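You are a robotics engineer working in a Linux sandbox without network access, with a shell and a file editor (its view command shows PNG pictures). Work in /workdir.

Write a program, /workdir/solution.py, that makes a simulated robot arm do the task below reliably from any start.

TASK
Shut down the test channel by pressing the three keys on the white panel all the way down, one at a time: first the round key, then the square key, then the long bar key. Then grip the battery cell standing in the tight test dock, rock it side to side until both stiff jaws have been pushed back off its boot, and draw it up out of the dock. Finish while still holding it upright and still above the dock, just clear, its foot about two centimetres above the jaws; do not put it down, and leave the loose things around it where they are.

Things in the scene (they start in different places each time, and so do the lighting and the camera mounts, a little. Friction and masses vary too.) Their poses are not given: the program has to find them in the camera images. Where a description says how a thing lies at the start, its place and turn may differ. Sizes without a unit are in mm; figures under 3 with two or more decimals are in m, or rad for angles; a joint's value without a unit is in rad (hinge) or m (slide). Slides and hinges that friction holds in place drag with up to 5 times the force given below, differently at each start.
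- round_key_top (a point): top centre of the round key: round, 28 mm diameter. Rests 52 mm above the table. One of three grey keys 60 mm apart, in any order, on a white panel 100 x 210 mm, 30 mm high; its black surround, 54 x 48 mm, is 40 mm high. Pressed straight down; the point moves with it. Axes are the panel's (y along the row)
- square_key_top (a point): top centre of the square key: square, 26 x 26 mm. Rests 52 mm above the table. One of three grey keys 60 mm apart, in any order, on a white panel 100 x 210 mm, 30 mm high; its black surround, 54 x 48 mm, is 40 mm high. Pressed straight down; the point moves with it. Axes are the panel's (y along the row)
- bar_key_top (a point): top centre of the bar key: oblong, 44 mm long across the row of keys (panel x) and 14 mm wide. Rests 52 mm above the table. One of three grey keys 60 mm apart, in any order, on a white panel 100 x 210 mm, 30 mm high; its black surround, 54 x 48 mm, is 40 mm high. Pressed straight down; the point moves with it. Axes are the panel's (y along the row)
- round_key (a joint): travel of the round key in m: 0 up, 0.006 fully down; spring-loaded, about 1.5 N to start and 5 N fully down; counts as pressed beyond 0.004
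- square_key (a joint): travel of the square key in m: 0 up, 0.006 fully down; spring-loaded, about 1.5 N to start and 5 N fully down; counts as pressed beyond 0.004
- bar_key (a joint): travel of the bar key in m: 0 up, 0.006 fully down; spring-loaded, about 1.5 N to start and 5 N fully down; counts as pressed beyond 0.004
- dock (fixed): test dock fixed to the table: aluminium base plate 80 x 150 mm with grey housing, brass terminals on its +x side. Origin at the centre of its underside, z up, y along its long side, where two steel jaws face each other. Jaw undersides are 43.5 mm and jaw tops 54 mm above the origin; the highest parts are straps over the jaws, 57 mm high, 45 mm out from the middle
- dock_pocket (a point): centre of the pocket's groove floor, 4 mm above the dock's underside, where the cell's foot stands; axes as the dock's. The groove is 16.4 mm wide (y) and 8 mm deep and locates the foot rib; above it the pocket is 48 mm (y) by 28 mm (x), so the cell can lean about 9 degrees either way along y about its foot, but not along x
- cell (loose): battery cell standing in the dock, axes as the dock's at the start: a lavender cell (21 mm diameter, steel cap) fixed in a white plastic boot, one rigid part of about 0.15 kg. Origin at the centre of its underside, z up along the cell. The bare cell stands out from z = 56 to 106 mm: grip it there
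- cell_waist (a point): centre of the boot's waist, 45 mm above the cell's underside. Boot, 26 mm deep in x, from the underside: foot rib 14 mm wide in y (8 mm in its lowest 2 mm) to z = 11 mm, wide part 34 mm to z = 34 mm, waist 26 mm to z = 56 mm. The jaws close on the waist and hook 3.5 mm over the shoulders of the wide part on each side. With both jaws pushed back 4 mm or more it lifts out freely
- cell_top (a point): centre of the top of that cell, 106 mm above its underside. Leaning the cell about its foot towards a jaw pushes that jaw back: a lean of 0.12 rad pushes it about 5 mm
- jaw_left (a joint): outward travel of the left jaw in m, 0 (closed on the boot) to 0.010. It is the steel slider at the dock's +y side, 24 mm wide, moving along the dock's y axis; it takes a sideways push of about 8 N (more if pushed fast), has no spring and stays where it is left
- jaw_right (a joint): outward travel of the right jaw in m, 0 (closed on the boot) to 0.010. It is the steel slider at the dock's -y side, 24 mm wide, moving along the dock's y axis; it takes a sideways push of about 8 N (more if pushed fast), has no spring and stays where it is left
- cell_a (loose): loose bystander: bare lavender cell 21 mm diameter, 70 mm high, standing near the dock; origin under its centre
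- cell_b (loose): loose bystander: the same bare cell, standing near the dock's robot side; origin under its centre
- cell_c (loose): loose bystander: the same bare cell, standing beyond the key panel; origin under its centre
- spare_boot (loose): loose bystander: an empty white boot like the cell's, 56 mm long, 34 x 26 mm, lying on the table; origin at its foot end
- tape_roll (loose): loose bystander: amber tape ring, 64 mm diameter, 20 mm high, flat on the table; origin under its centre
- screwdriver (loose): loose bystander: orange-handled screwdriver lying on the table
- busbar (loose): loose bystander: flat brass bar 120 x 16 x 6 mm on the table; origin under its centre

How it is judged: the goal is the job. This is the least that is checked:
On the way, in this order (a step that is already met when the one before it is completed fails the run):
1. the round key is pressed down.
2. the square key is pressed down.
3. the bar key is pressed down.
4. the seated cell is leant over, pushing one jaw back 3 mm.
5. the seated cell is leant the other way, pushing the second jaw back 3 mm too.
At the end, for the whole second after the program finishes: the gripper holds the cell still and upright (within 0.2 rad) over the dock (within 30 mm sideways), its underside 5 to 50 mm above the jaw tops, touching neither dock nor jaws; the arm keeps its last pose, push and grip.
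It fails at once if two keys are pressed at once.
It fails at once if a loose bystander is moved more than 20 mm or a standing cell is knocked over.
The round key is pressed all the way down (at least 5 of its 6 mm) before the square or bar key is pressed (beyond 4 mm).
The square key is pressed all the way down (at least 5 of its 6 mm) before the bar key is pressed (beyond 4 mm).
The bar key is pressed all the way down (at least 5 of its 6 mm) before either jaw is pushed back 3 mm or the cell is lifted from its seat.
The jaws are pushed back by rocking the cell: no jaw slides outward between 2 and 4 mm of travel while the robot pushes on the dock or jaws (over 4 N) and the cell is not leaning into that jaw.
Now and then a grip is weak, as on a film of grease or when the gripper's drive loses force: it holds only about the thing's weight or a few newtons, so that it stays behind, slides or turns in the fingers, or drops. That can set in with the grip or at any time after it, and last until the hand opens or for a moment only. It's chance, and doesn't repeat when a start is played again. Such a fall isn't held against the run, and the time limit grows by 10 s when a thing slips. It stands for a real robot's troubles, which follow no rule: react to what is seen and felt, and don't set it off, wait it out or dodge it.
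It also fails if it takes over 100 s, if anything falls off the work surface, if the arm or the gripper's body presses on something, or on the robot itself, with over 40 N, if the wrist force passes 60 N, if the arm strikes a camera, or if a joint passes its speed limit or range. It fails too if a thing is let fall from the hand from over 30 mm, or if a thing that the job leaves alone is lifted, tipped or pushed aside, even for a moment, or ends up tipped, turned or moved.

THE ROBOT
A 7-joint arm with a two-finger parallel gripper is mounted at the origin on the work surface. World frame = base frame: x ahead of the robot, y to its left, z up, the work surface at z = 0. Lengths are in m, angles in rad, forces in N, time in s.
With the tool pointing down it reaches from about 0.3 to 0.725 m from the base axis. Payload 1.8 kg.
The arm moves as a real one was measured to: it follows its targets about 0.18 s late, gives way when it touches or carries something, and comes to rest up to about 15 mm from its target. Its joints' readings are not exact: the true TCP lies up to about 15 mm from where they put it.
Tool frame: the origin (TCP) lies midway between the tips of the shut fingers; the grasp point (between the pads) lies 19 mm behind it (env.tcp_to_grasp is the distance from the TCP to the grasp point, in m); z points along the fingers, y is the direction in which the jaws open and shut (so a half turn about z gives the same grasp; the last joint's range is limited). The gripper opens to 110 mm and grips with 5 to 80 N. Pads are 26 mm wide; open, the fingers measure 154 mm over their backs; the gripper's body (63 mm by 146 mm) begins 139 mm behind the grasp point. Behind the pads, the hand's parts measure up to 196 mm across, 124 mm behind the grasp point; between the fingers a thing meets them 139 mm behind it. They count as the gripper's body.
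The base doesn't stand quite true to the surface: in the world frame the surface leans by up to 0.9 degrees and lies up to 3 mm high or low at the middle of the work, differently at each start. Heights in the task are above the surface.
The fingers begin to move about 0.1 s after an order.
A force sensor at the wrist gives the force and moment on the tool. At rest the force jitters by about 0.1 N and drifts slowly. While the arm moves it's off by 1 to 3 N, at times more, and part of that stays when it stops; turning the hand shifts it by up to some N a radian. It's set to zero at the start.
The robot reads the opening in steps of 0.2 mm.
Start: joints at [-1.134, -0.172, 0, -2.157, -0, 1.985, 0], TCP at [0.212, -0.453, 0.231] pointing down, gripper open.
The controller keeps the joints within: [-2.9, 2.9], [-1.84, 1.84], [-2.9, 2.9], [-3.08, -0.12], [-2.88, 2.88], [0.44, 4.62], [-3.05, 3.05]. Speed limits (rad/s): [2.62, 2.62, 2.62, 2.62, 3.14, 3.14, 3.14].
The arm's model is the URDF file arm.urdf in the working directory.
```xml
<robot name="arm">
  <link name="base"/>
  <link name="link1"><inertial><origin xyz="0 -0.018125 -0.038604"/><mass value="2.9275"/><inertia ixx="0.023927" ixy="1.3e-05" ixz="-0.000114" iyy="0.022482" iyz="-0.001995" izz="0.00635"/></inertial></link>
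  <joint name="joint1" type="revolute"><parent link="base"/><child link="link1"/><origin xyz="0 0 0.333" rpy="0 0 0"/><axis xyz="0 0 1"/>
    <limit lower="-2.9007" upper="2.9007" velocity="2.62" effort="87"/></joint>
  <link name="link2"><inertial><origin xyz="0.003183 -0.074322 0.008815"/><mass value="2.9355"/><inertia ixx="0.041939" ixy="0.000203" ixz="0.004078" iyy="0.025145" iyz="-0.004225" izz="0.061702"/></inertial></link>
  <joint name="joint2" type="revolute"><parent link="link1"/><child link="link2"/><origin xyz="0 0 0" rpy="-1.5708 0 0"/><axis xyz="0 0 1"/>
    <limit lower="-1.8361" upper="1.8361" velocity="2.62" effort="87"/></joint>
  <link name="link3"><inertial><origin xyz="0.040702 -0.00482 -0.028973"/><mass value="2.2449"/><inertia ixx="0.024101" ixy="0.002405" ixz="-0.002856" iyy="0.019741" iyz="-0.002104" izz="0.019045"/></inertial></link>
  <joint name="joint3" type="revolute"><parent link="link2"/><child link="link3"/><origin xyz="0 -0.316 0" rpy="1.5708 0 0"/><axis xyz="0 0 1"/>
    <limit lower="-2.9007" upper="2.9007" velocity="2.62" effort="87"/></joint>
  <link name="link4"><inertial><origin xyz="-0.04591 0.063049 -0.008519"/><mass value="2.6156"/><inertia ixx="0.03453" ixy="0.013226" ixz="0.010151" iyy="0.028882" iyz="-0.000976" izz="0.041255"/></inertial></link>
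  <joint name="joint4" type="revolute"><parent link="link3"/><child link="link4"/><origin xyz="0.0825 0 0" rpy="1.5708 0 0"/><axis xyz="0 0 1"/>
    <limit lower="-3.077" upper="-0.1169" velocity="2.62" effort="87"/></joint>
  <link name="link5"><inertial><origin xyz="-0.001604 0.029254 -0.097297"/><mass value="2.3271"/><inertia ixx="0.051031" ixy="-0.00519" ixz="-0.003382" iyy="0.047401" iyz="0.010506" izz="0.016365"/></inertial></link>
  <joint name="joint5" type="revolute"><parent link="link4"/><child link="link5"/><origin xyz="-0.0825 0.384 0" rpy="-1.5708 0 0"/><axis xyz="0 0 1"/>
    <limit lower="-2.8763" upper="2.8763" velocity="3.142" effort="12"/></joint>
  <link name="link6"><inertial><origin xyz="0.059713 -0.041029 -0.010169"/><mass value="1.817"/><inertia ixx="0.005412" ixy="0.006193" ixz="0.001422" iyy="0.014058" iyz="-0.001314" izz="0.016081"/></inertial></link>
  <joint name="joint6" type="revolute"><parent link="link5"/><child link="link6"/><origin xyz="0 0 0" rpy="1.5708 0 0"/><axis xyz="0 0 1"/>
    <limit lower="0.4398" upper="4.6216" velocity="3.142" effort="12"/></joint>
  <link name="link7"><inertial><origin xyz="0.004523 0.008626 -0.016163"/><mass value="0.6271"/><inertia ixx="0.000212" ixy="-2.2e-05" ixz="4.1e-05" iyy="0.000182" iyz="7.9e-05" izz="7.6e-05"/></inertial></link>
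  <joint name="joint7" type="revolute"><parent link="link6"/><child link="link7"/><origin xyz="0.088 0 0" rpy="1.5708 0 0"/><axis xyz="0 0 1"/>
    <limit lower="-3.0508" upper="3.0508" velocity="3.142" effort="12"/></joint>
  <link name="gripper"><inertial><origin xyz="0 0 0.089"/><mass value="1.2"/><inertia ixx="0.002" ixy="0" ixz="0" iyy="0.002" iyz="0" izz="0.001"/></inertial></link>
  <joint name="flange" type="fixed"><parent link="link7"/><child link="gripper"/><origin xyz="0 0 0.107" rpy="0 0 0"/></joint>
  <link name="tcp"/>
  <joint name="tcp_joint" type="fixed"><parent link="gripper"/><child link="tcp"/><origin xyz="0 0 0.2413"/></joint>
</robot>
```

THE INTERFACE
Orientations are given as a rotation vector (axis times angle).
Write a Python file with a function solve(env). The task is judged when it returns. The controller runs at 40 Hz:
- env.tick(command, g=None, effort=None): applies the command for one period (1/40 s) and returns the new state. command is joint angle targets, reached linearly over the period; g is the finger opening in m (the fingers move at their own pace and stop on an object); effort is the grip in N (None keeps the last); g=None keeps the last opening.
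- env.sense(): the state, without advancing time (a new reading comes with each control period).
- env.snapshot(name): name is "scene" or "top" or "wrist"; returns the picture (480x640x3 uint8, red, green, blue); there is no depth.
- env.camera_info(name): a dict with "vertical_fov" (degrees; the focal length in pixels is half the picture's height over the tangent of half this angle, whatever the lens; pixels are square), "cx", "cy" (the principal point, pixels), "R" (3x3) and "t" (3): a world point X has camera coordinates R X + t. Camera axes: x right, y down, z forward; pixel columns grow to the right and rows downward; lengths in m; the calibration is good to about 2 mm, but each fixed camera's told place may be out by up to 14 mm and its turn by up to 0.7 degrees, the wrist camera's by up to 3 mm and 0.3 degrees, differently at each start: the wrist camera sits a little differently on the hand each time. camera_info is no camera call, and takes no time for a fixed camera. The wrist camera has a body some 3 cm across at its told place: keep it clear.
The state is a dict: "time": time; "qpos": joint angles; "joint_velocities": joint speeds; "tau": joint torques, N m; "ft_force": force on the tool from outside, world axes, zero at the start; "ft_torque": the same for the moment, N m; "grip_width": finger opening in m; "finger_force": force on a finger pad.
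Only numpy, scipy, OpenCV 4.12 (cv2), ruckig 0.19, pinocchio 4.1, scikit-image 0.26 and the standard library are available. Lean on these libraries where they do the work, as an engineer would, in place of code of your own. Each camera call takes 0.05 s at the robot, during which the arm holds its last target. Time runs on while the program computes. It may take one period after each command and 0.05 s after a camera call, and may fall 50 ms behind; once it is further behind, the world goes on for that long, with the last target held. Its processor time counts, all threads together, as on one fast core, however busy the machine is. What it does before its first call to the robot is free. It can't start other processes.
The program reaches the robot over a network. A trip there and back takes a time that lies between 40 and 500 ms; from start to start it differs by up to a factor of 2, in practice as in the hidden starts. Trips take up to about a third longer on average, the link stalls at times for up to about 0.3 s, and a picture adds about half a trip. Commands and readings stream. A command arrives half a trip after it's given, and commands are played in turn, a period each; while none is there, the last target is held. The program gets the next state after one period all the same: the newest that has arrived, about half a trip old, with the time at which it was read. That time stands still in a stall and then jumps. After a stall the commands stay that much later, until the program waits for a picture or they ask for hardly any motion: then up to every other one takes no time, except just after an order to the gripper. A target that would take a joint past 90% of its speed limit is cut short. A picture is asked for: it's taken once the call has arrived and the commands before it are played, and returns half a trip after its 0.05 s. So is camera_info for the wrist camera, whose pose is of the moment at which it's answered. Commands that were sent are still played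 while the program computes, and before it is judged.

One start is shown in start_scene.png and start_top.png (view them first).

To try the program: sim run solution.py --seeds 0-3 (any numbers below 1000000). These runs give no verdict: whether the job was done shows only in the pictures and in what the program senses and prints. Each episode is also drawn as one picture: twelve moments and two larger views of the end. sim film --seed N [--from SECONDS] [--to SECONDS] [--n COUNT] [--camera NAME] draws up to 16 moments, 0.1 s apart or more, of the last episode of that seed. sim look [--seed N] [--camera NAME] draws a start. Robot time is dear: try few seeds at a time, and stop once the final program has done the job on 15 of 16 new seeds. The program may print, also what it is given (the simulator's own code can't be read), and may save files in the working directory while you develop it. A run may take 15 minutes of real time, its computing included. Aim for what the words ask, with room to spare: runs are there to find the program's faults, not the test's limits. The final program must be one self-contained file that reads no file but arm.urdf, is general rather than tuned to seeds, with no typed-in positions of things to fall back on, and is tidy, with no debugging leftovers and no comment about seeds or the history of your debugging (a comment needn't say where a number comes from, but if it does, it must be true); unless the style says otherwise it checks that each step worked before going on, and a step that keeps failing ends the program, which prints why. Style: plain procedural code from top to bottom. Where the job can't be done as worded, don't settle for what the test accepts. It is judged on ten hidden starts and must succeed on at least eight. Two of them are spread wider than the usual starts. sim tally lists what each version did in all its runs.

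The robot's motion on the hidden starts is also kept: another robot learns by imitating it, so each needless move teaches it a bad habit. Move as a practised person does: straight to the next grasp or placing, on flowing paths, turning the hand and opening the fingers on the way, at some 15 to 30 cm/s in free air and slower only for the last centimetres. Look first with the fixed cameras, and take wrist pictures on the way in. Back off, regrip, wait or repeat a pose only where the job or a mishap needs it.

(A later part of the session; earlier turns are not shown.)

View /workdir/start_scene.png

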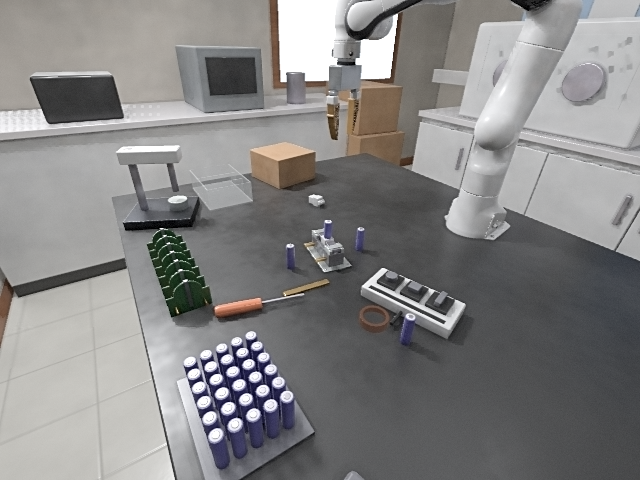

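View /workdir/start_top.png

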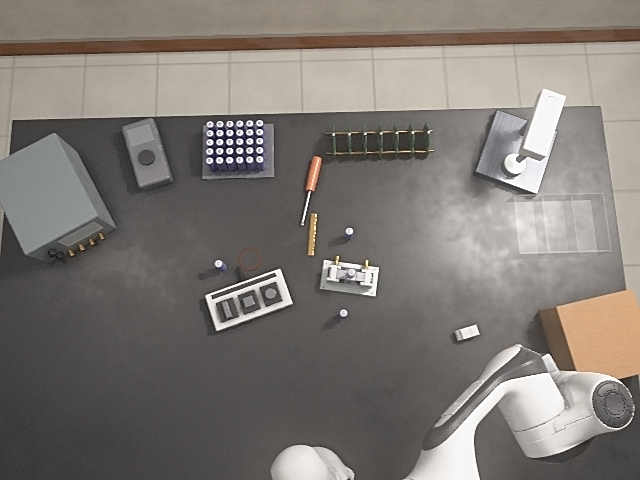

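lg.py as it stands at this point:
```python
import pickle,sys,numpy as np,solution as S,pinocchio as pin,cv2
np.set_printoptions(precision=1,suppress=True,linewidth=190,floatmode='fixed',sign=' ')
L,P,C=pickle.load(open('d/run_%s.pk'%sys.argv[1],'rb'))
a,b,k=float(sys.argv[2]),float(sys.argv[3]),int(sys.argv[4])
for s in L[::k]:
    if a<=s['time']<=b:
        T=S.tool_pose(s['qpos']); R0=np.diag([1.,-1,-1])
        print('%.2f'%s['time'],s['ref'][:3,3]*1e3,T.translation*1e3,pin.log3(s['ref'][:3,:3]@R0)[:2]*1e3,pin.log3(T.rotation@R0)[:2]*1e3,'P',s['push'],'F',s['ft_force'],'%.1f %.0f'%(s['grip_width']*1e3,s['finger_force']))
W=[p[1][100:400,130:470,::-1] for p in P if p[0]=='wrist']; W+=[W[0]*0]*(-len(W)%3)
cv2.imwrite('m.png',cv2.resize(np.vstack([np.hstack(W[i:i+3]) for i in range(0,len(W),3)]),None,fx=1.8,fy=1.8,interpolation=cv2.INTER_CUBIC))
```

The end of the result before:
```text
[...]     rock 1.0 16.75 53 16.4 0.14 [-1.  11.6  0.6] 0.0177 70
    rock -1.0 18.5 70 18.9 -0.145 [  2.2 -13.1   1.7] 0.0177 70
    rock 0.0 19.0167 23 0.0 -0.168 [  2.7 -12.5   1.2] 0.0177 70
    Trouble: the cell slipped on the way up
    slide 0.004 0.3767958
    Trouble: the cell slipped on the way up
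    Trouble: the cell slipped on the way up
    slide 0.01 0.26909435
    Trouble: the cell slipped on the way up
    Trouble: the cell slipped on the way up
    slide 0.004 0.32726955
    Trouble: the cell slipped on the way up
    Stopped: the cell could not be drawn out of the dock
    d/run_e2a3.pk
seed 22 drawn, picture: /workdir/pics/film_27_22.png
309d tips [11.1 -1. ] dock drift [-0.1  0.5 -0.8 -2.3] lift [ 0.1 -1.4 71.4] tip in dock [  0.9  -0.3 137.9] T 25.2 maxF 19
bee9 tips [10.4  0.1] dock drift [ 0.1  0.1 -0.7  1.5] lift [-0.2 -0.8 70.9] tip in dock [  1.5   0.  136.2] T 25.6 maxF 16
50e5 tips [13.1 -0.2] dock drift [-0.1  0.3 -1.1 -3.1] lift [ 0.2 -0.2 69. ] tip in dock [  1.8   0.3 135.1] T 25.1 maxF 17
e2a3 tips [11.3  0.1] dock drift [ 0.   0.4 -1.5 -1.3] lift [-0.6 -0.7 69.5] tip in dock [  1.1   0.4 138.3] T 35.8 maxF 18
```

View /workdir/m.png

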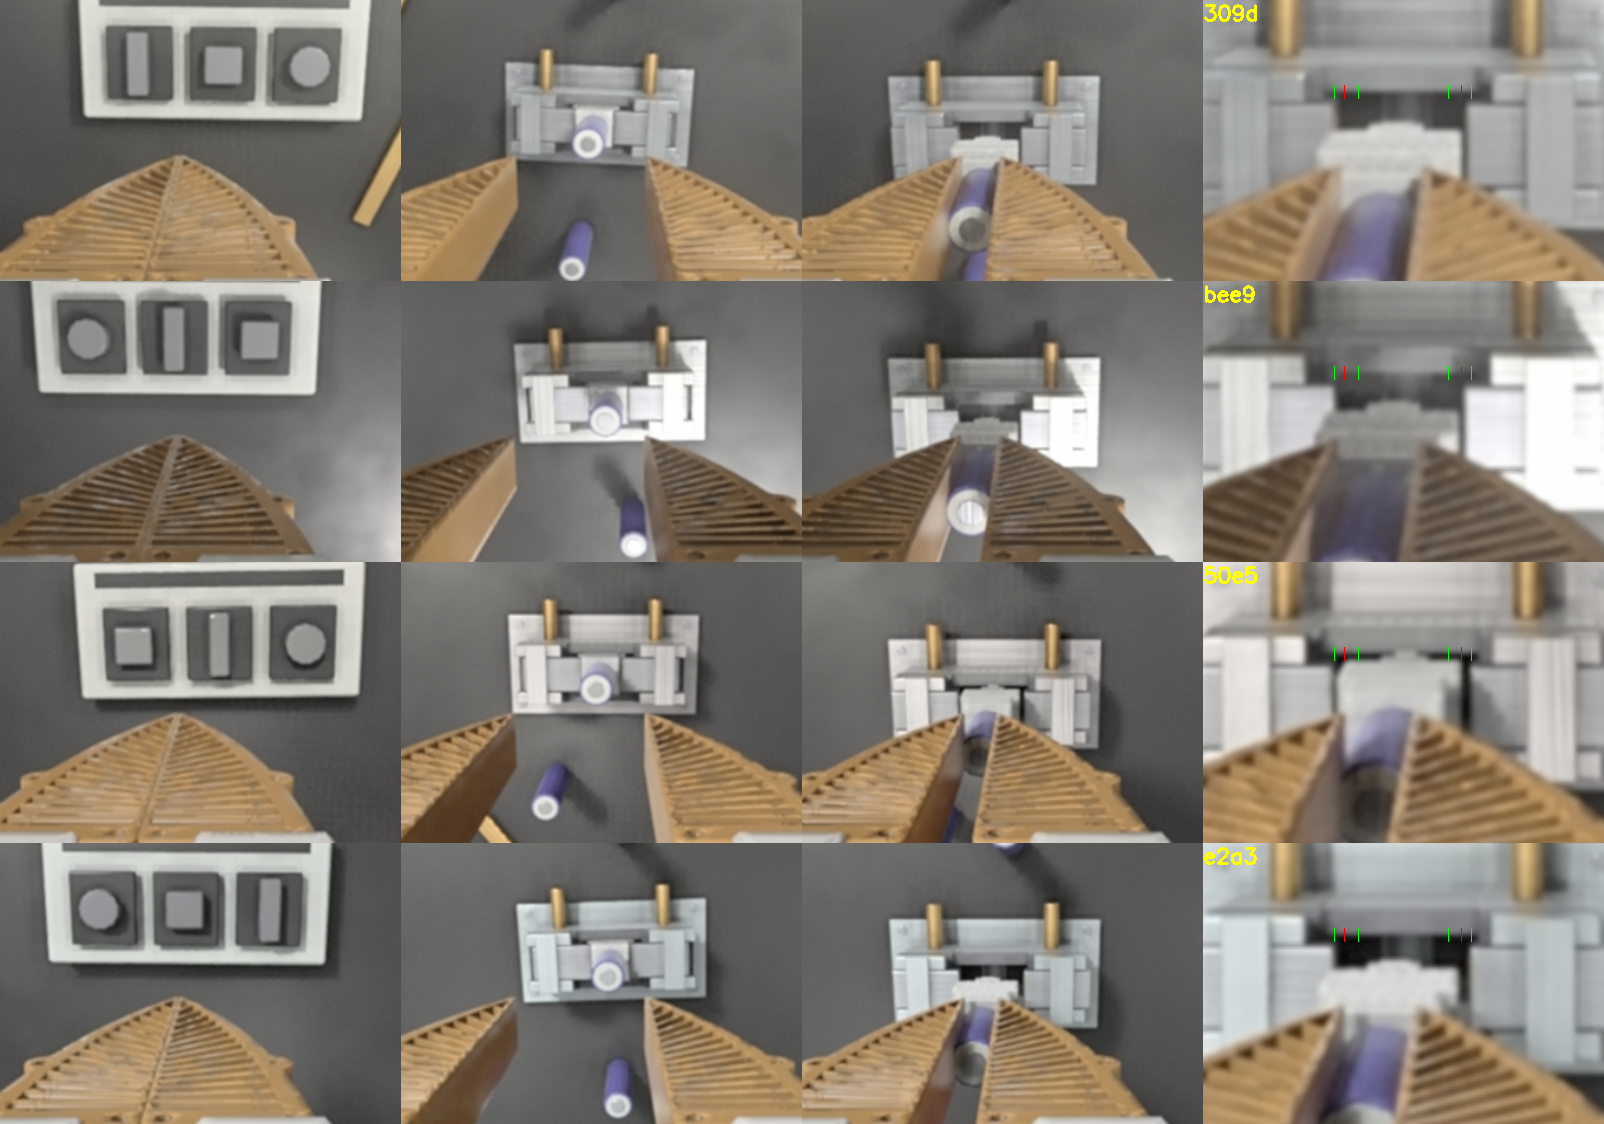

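```bash
cd /workdir; python3 lg.py 50e5 19 24 6 | cut -c1-150; cp m.png m2.png; echo; python3 lg.py e2a3 19 29 6| cut -c1-150
```

View /workdir/m.png

```text
19.14 [552.4 -89.8  87.5] [554.4 -89.0  72.3] [-0.0  0.0] [-8.0  0.2] P [ 0.0  0.0  0.0] F [-0.9 -0.7  1.0] 17.7 70
19.30 [552.7 -89.8 102.5] [554.2 -89.6  72.5] [-0.0  0.0] [-0.2 -2.2] P [ 0.0  0.0  0.0] F [ 0.1  0.2 -2.0] 17.7 70
19.45 [553.0 -89.7 117.5] [554.5 -89.7  76.0] [-0.0  0.0] [-0.1 -4.7] P [ 0.0  0.0  0.0] F [ 0.5 -0.3 -3.3] 17.7 70
19.59 [553.3 -89.7 132.4] [553.5 -89.5  88.1] [-0.0  0.0] [-0.1 -3.9] P [ 0.0  0.0  0.0] F [-0.5  0.4 -1.8] 17.7 70
19.73 [553.5 -89.7 140.3] [554.0 -89.6 103.1] [-0.0  0.0] [-0.1 -4.1] P [ 0.0  0.0  0.0] F [ 1.2 -0.0 -1.8] 19.8 5
19.89 [553.4 -89.7 138.2] [554.5 -89.7 119.5] [-0.0  0.0] [-0.1 -4.6] P [ 0.0  0.0  0.0] F [ 1.1  0.7 -2.1] 19.8 5
20.05 [553.3 -89.7 130.9] [554.7 -89.7 134.8] [-0.0  0.0] [-0.1 -4.2] P [ 0.0  0.0  0.0] F [ 0.6  0.2 -1.0] 19.8 5
20.18 [553.1 -89.7 123.4] [554.0 -89.6 140.2] [-0.0  0.0] [-0.2 -1.5] P [ 0.0  0.0  0.0] F [ 0.5  0.2 -0.8] 19.8 5
20.33 [553.0 -89.7 115.9] [553.2 -89.4 138.8] [-0.0  0.0] [-0.2  1.9] P [ 0.0  0.0  0.0] F [-0.1  0.1 -1.3] 19.8 5
20.48 [552.8 -89.7 108.4] [553.3 -89.5 130.9] [-0.0  0.0] [-0.2  1.3] P [ 0.0  0.0  0.0] F [ 0.4 -0.2 -1.7] 19.8 5
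20.60 [552.7 -89.8 100.9] [552.8 -89.4 122.7] [-0.0  0.0] [-0.3  2.4] P [ 0.0  0.0  0.0] F [ 0.6 -0.2 -2.2] 19.8 5
20.78 [552.5 -89.8  93.4] [552.4 -89.3 111.8] [-0.0  0.0] [-0.3  3.6] P [ 0.0  0.0  0.0] F [ 0.6 -0.1 -1.9] 19.8 5
20.95 [552.4 -89.8  86.2] [555.0 -89.8 107.6] [-0.0  0.0] [-0.1 -4.1] P [ 0.0  0.0  0.0] F [ 0.1 -0.5  2.8] 19.8 5
21.07 [552.3 -89.8  86.0] [555.4 -89.9 106.8] [-0.0  0.0] [-0.0 -6.5] P [ 0.0  0.0  0.0] F [ 0.8  0.6 -0.1] 17.7 70
21.25 [552.2 -89.8  94.0] [555.2 -90.0  95.2] [-0.0  0.0] [-0.0 -7.8] P [ 0.0  0.0  0.0] F [ 1.5 -0.4 -1.2] 17.7 70
21.40 [552.1 -89.8 104.6] [555.5 -90.0  84.3] [-0.0  0.0] [-0.1 -6.8] P [ 0.0  0.0  0.0] F [ 0.3 -0.1 -2.7] 17.7 70
21.54 [552.0 -89.8 107.4] [555.5 -90.0  83.3] [-0.0  0.0] [-0.1 -6.4] P [ 0.0  0.0  0.0] F [ 0.1  0.0 -2.9] 17.7 70
22.52 [552.0 -89.8 107.4] [553.5 -89.7 104.2] [-0.0  0.0] [-0.2 -2.3] P [ 0.0  0.0  0.0] F [ 0.8 -0.1 -2.3] 19.8 5
22.68 [552.0 -89.8 107.4] [553.5 -89.7 104.2] [-0.0  0.0] [-0.2 -2.3] P [ 0.0  0.0  0.0] F [ 0.8 -0.3 -2.4] 19.8 5
22.84 [552.0 -89.8 107.3] [553.5 -89.8 104.3] [-0.0  0.0] [-0.1 -2.4] P [ 0.0  0.0  0.0] F [ 1.0 -0.3 -2.5] 17.7 70
22.98 [552.0 -89.8 105.4] [553.4 -89.7 104.5] [-0.0  0.0] [-0.2 -1.9] P [ 0.0  0.0  0.0] F [-0.2  0.1 -0.3] 34.4 0
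23.13 [552.0 -89.8 104.7] [553.2 -89.7 106.4] [-0.0  0.0] [-0.2 -2.1] P [ 0.0  0.0  0.0] F [ 0.5  0.3  0.3] 41.6 0
23.27 [552.0 -89.8 104.7] [553.1 -89.7 107.2] [-0.0  0.0] [-0.2 -2.5] P [ 0.0  0.0  0.0] F [ 0.2  0.2  0.5] 42.1 0
23.44 [552.0 -89.8 104.7] [553.2 -89.7 107.2] [-0.0  0.0] [-0.1 -2.5] P [ 0.0  0.0  0.0] F [ 0.3  0.5  0.2] 42.1 0
23.55 [552.0 -89.8 104.7] [553.1 -89.7 107.2] [-0.0  0.0] [-0.2 -2.5] P [ 0.0  0.0  0.0] F [ 0.2  0.2 -0.2] 42.1 0
23.74 [552.0 -89.8 104.7] [553.2 -89.8 107.2] [-0.0  0.0] [-0.1 -2.5] P [ 0.0  0.0  0.0] F [-0.5 -0.1  0.8] 15.0 70

19.02 [ 656.1 -265.7   68.9] [ 657.5 -252.9   71.5] [-0.0  0.0] [-140.1  -14.1] P [ 0.0  0.0  0.0] F [  2.4 -12.1   0.8] 17.7 70
19.25 [ 656.2 -265.6   72.4] [ 657.4 -259.5   71.4] [-0.0  0.0] [-69.7 -12.1] P [ 0.0  0.0  0.0] F [ 0.2 -0.9  1.3] 17.7 70
19.42 [ 656.5 -265.4   85.5] [ 657.4 -263.5   71.3] [-0.0  0.0] [-23.5  -7.5] P [ 0.0  0.0  0.0] F [ 0.5 -1.3 -0.0] 17.7 70
19.54 [ 656.8 -265.0  100.5] [ 657.2 -264.1   71.2] [-0.0  0.0] [-4.3 -3.4] P [ 0.0  0.0  0.0] F [ 0.6 -1.3 -0.0] 17.7 70
19.73 [ 657.1 -264.7  115.5] [ 657.1 -264.4   71.7] [-0.0  0.0] [-3.5 -2.8] P [ 0.0  0.0  0.0] F [ 0.1  0.1 -2.6] 17.7 70
19.85 [ 657.5 -264.4  130.4] [ 657.8 -264.9   77.2] [-0.0  0.0] [-3.6 -3.1] P [ 0.0  0.0  0.0] F [-0.1 -0.9 -2.1] 21.1 0
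19.98 [ 657.5 -264.3  133.5] [ 658.8 -265.3   91.0] [-0.0  0.0] [-4.8 -5.5] P [ 0.0  0.0  0.0] F [ 0.8 -0.2 -1.0] 23.8 0
20.16 [ 657.4 -264.4  128.1] [ 659.0 -265.3  113.6] [-0.0  0.0] [-5.8 -7.7] P [ 0.0  0.0  0.0] F [ 0.6 -0.3  0.2] 24.0 0
20.31 [ 657.2 -264.6  120.6] [ 658.9 -265.3  129.4] [-0.0  0.0] [-6.0 -8.2] P [ 0.0  0.0  0.0] F [-0.8 -0.3 -0.2] 24.0 0
20.44 [ 657.1 -264.8  113.1] [ 658.4 -265.1  139.1] [-0.0  0.0] [-5.2 -6.5] P [ 0.0  0.0  0.0] F [-0.1  0.0  2.0] 4.4 0
20.60 [ 656.9 -264.9  105.6] [ 657.2 -264.6  137.1] [-0.0  0.0] [-3.1 -1.9] P [ 0.0  0.0  0.0] F [ 0.7 -0.5  0.6] 0.4 0
20.71 [ 656.8 -265.1   98.1] [ 657.1 -264.6  132.0] [-0.0  0.0] [-2.8 -1.5] P [ 0.0  0.0  0.0] F [ 0.3 -0.0  0.2] 0.4 0
20.88 [ 656.6 -265.2   90.6] [ 657.3 -264.6  120.7] [-0.0  0.0] [-3.0 -1.8] P [ 0.0  0.0  0.0] F [-0.4 -0.0  0.0] 19.0 0
21.04 [ 656.4 -265.4   83.1] [ 657.5 -264.7  111.1] [-0.0  0.0] [-2.8 -1.4] P [ 0.0  0.0  0.0] F [ 0.4 -0.7 -0.7] 23.8 0
21.19 [ 656.3 -265.6   75.6] [ 657.6 -264.8  103.6] [-0.0  0.0] [-2.8 -1.5] P [ 0.0  0.0  0.0] F [ 1.1 -0.5  0.0] 24.0 0
21.37 [ 656.1 -265.7   69.5] [ 657.5 -264.8   95.5] [-0.0  0.0] [-3.0 -1.8] P [ 0.0  0.0  0.0] F [ 0.9 -0.6  0.8] 24.0 0
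21.52 [ 656.1 -265.7   68.8] [ 657.4 -264.7   87.8] [-0.0  0.0] [-3.0 -1.8] P [ 0.0  0.0  0.0] F [ 0.5 -0.3  0.1] 24.0 0
21.58 [ 656.1 -265.7   68.8] [ 657.3 -264.7   84.9] [-0.0  0.0] [-3.0 -1.8] P [ 0.0  0.0  0.0] F [ 0.4 -0.4  0.2] 24.0 0
21.82 [ 656.1 -265.7   68.8] [ 657.2 -264.7   73.3] [-0.0  0.0] [-3.0 -1.9] P [ 0.0  0.0  0.0] F [ 0.3 -0.4  0.1] 23.5 0
22.53 [ 656.1 -265.7   68.9] [ 657.4 -265.0   71.0] [-0.0  0.0] [-3.2 -3.1] P [ 0.0  0.0  0.0] F [-0.3  0.4  1.0] 17.7 70
22.74 [ 656.2 -265.6   74.1] [ 657.4 -265.0   71.1] [-0.0  0.0] [-3.2 -3.1] P [ 0.0  0.0  0.0] F [-0.1  0.4  1.1] 17.7 70
22.84 [ 656.5 -265.3   88.0] [ 657.4 -265.0   71.1] [-0.0  0.0] [-3.2 -3.1] P [ 0.0  0.0  0.0] F [-0.2  0.3  1.0] 17.7 70
23.05 [ 656.9 -265.0  103.0] [ 657.5 -265.0   71.2] [-0.0  0.0] [-3.3 -3.3] P [ 0.0  0.0  0.0] F [-0.1  0.3 -2.1] 17.7 70
23.20 [ 657.2 -264.7  118.0] [ 657.5 -265.1   73.4] [-0.0  0.0] [-3.8 -4.3] P [ 0.0  0.0  0.0] F [-1.0  0.4 -2.9] 17.7 70
23.27 [ 657.5 -264.3  132.7] [ 657.4 -265.0   74.9] [-0.0  0.0] [-3.9 -4.6] P [ 0.0  0.0  0.0] F [ 0.0 -0.1 -2.5] 17.7 70
23.50 [ 657.7 -264.2  140.7] [ 657.0 -264.9   92.7] [-0.0  0.0] [-3.0 -2.9] P [ 0.0  0.0  0.0] F [-0.8 -0.8 -1.9] 17.7 70
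23.60 [ 657.7 -264.1  141.1] [ 657.4 -265.0  103.3] [-0.0  0.0] [-3.2 -3.2] P [ 0.0  0.0  0.0] F [ 0.0 -0.1 -1.7] 17.7 70
24.60 [ 657.7 -264.2  140.5] [ 657.0 -264.8  141.5] [-0.0  0.0] [-1.9 -0.6] P [ 0.0  0.0  0.0] F [ 0.1  0.0 -1.7] 17.7 70
24.77 [ 657.5 -264.3  134.2] [ 657.0 -264.8  141.5] [-0.0  0.0] [-1.9 -0.6] P [ 0.0  0.0  0.0] F [ 0.0 -0.1 -1.7] 17.7 70
24.92 [ 657.4 -264.5  126.7] [ 657.0 -264.8  141.5] [-0.0  0.0] [-2.0 -0.6] P [ 0.0  0.0  0.0] F [ 0.2 -0.0 -1.9] 17.7 70
25.05 [ 657.2 -264.6  119.2] [ 656.7 -264.7  141.4] [-0.0  0.0] [-1.6  0.1] P [ 0.0  0.0  0.0] F [-0.2 -0.1 -1.2] 17.7 70
25.21 [ 657.1 -264.8  111.7] [ 656.1 -264.5  136.3] [-0.0  0.0] [-0.7  1.9] P [ 0.0  0.0  0.0] F [-0.1  0.3 -1.6] 17.7 70
25.34 [ 656.9 -265.0  104.2] [ 655.9 -264.4  127.6] [-0.0  0.0] [-0.7  1.9] P [ 0.0  0.0  0.0] F [ 0.4 -0.4 -1.3] 17.7 70
25.51 [ 656.7 -265.1   96.8] [ 656.2 -264.5  116.6] [-0.0  0.0] [-0.4  2.6] P [ 0.0  0.0  0.0] F [ 0.4 -0.0 -1.7] 17.7 70
25.62 [ 656.6 -265.3   89.3] [ 656.3 -264.6  110.6] [-0.0  0.0] [-0.3  2.7] P [ 0.0  0.0  0.0] F [ 0.0 -0.6 -1.7] 17.7 70
25.81 [ 656.4 -265.4   81.8] [ 656.4 -264.6  101.5] [-0.0  0.0] [-0.5  2.3] P [ 0.0  0.0  0.0] F [ 0.6 -0.1 -2.0] 17.7 70
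25.93 [ 656.2 -265.6   74.3] [ 656.3 -264.6   95.7] [-0.0  0.0] [-0.6  2.1] P [ 0.0  0.0  0.0] F [ 0.2 -1.1 -1.8] 17.7 70
26.08 [ 656.1 -265.7   69.1] [ 656.1 -264.5   88.4] [-0.0  0.0] [-0.7  2.1] P [ 0.0  0.0  0.0] F [-0.4 -0.0 -1.9] 17.7 70
26.19 [ 656.1 -265.7   68.8] [ 656.1 -264.5   82.9] [-0.0  0.0] [-0.7  2.1] P [ 0.0  0.0  0.0] F [ 0.6 -0.2 -1.2] 17.7 70
26.39 [ 656.1 -265.7   68.8] [ 655.9 -264.4   72.8] [-0.0  0.0] [-0.7  2.1] P [ 0.0  0.0  0.0] F [ 0.1 -0.6 -2.2] 17.7 70
26.54 [ 656.1 -265.7   68.8] [ 657.2 -264.9   71.1] [-0.0  0.0] [-2.4 -1.5] P [ 0.0  0.0  0.0] F [-0.0  0.2  0.1] 17.7 70
27.35 [ 656.1 -265.7   69.1] [ 657.7 -265.0   70.9] [-0.0  0.0] [-2.8 -3.3] P [ 0.0  0.0  0.0] F [-0.1  0.4  0.8] 18.5 15
27.48 [ 656.1 -265.7   69.6] [ 657.7 -265.0   70.9] [-0.0  0.0] [-2.8 -3.3] P [ 0.0  0.0  0.0] F [ 0.1  0.3  0.8] 18.7 14
27.62 [ 656.1 -265.7   68.8] [ 657.7 -265.0   70.9] [-0.0  0.0] [-2.8 -3.3] P [ 0.0  0.0  0.0] F [ 0.2  0.1  0.7] 18.7 14
27.78 [ 656.1 -265.7   68.8] [ 657.7 -265.1   71.0] [-0.0  0.0] [-2.9 -3.5] P [ 0.0  0.0  0.0] F [ 0.3  0.5  0.2] 18.7 14
27.93 [ 656.1 -265.7   68.8] [ 657.7 -265.1   70.9] [-0.0  0.0] [-2.9 -3.4] P [ 0.0  0.0  0.0] F [ 0.3  0.3  0.8] 18.7 14
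28.60 [ 656.1 -265.7   68.9] [ 657.7 -265.1   70.8] [-0.0  0.0] [-2.8 -3.6] P [ 0.0  0.0  0.0] F [ 0.2  0.1  0.5] 15.5 70
28.78 [ 656.2 -265.6   72.4] [ 657.7 -265.1   70.8] [-0.0  0.0] [-2.8 -3.6] P [ 0.0  0.0  0.0] F [ 0.1  0.2  0.6] 15.5 70
28.95 [ 656.5 -265.4   85.5] [ 657.7 -265.1   70.8] [-0.0  0.0] [-2.8 -3.6] P [ 0.0  0.0  0.0] F [-0.2  0.1  0.5] 15.5 70
```

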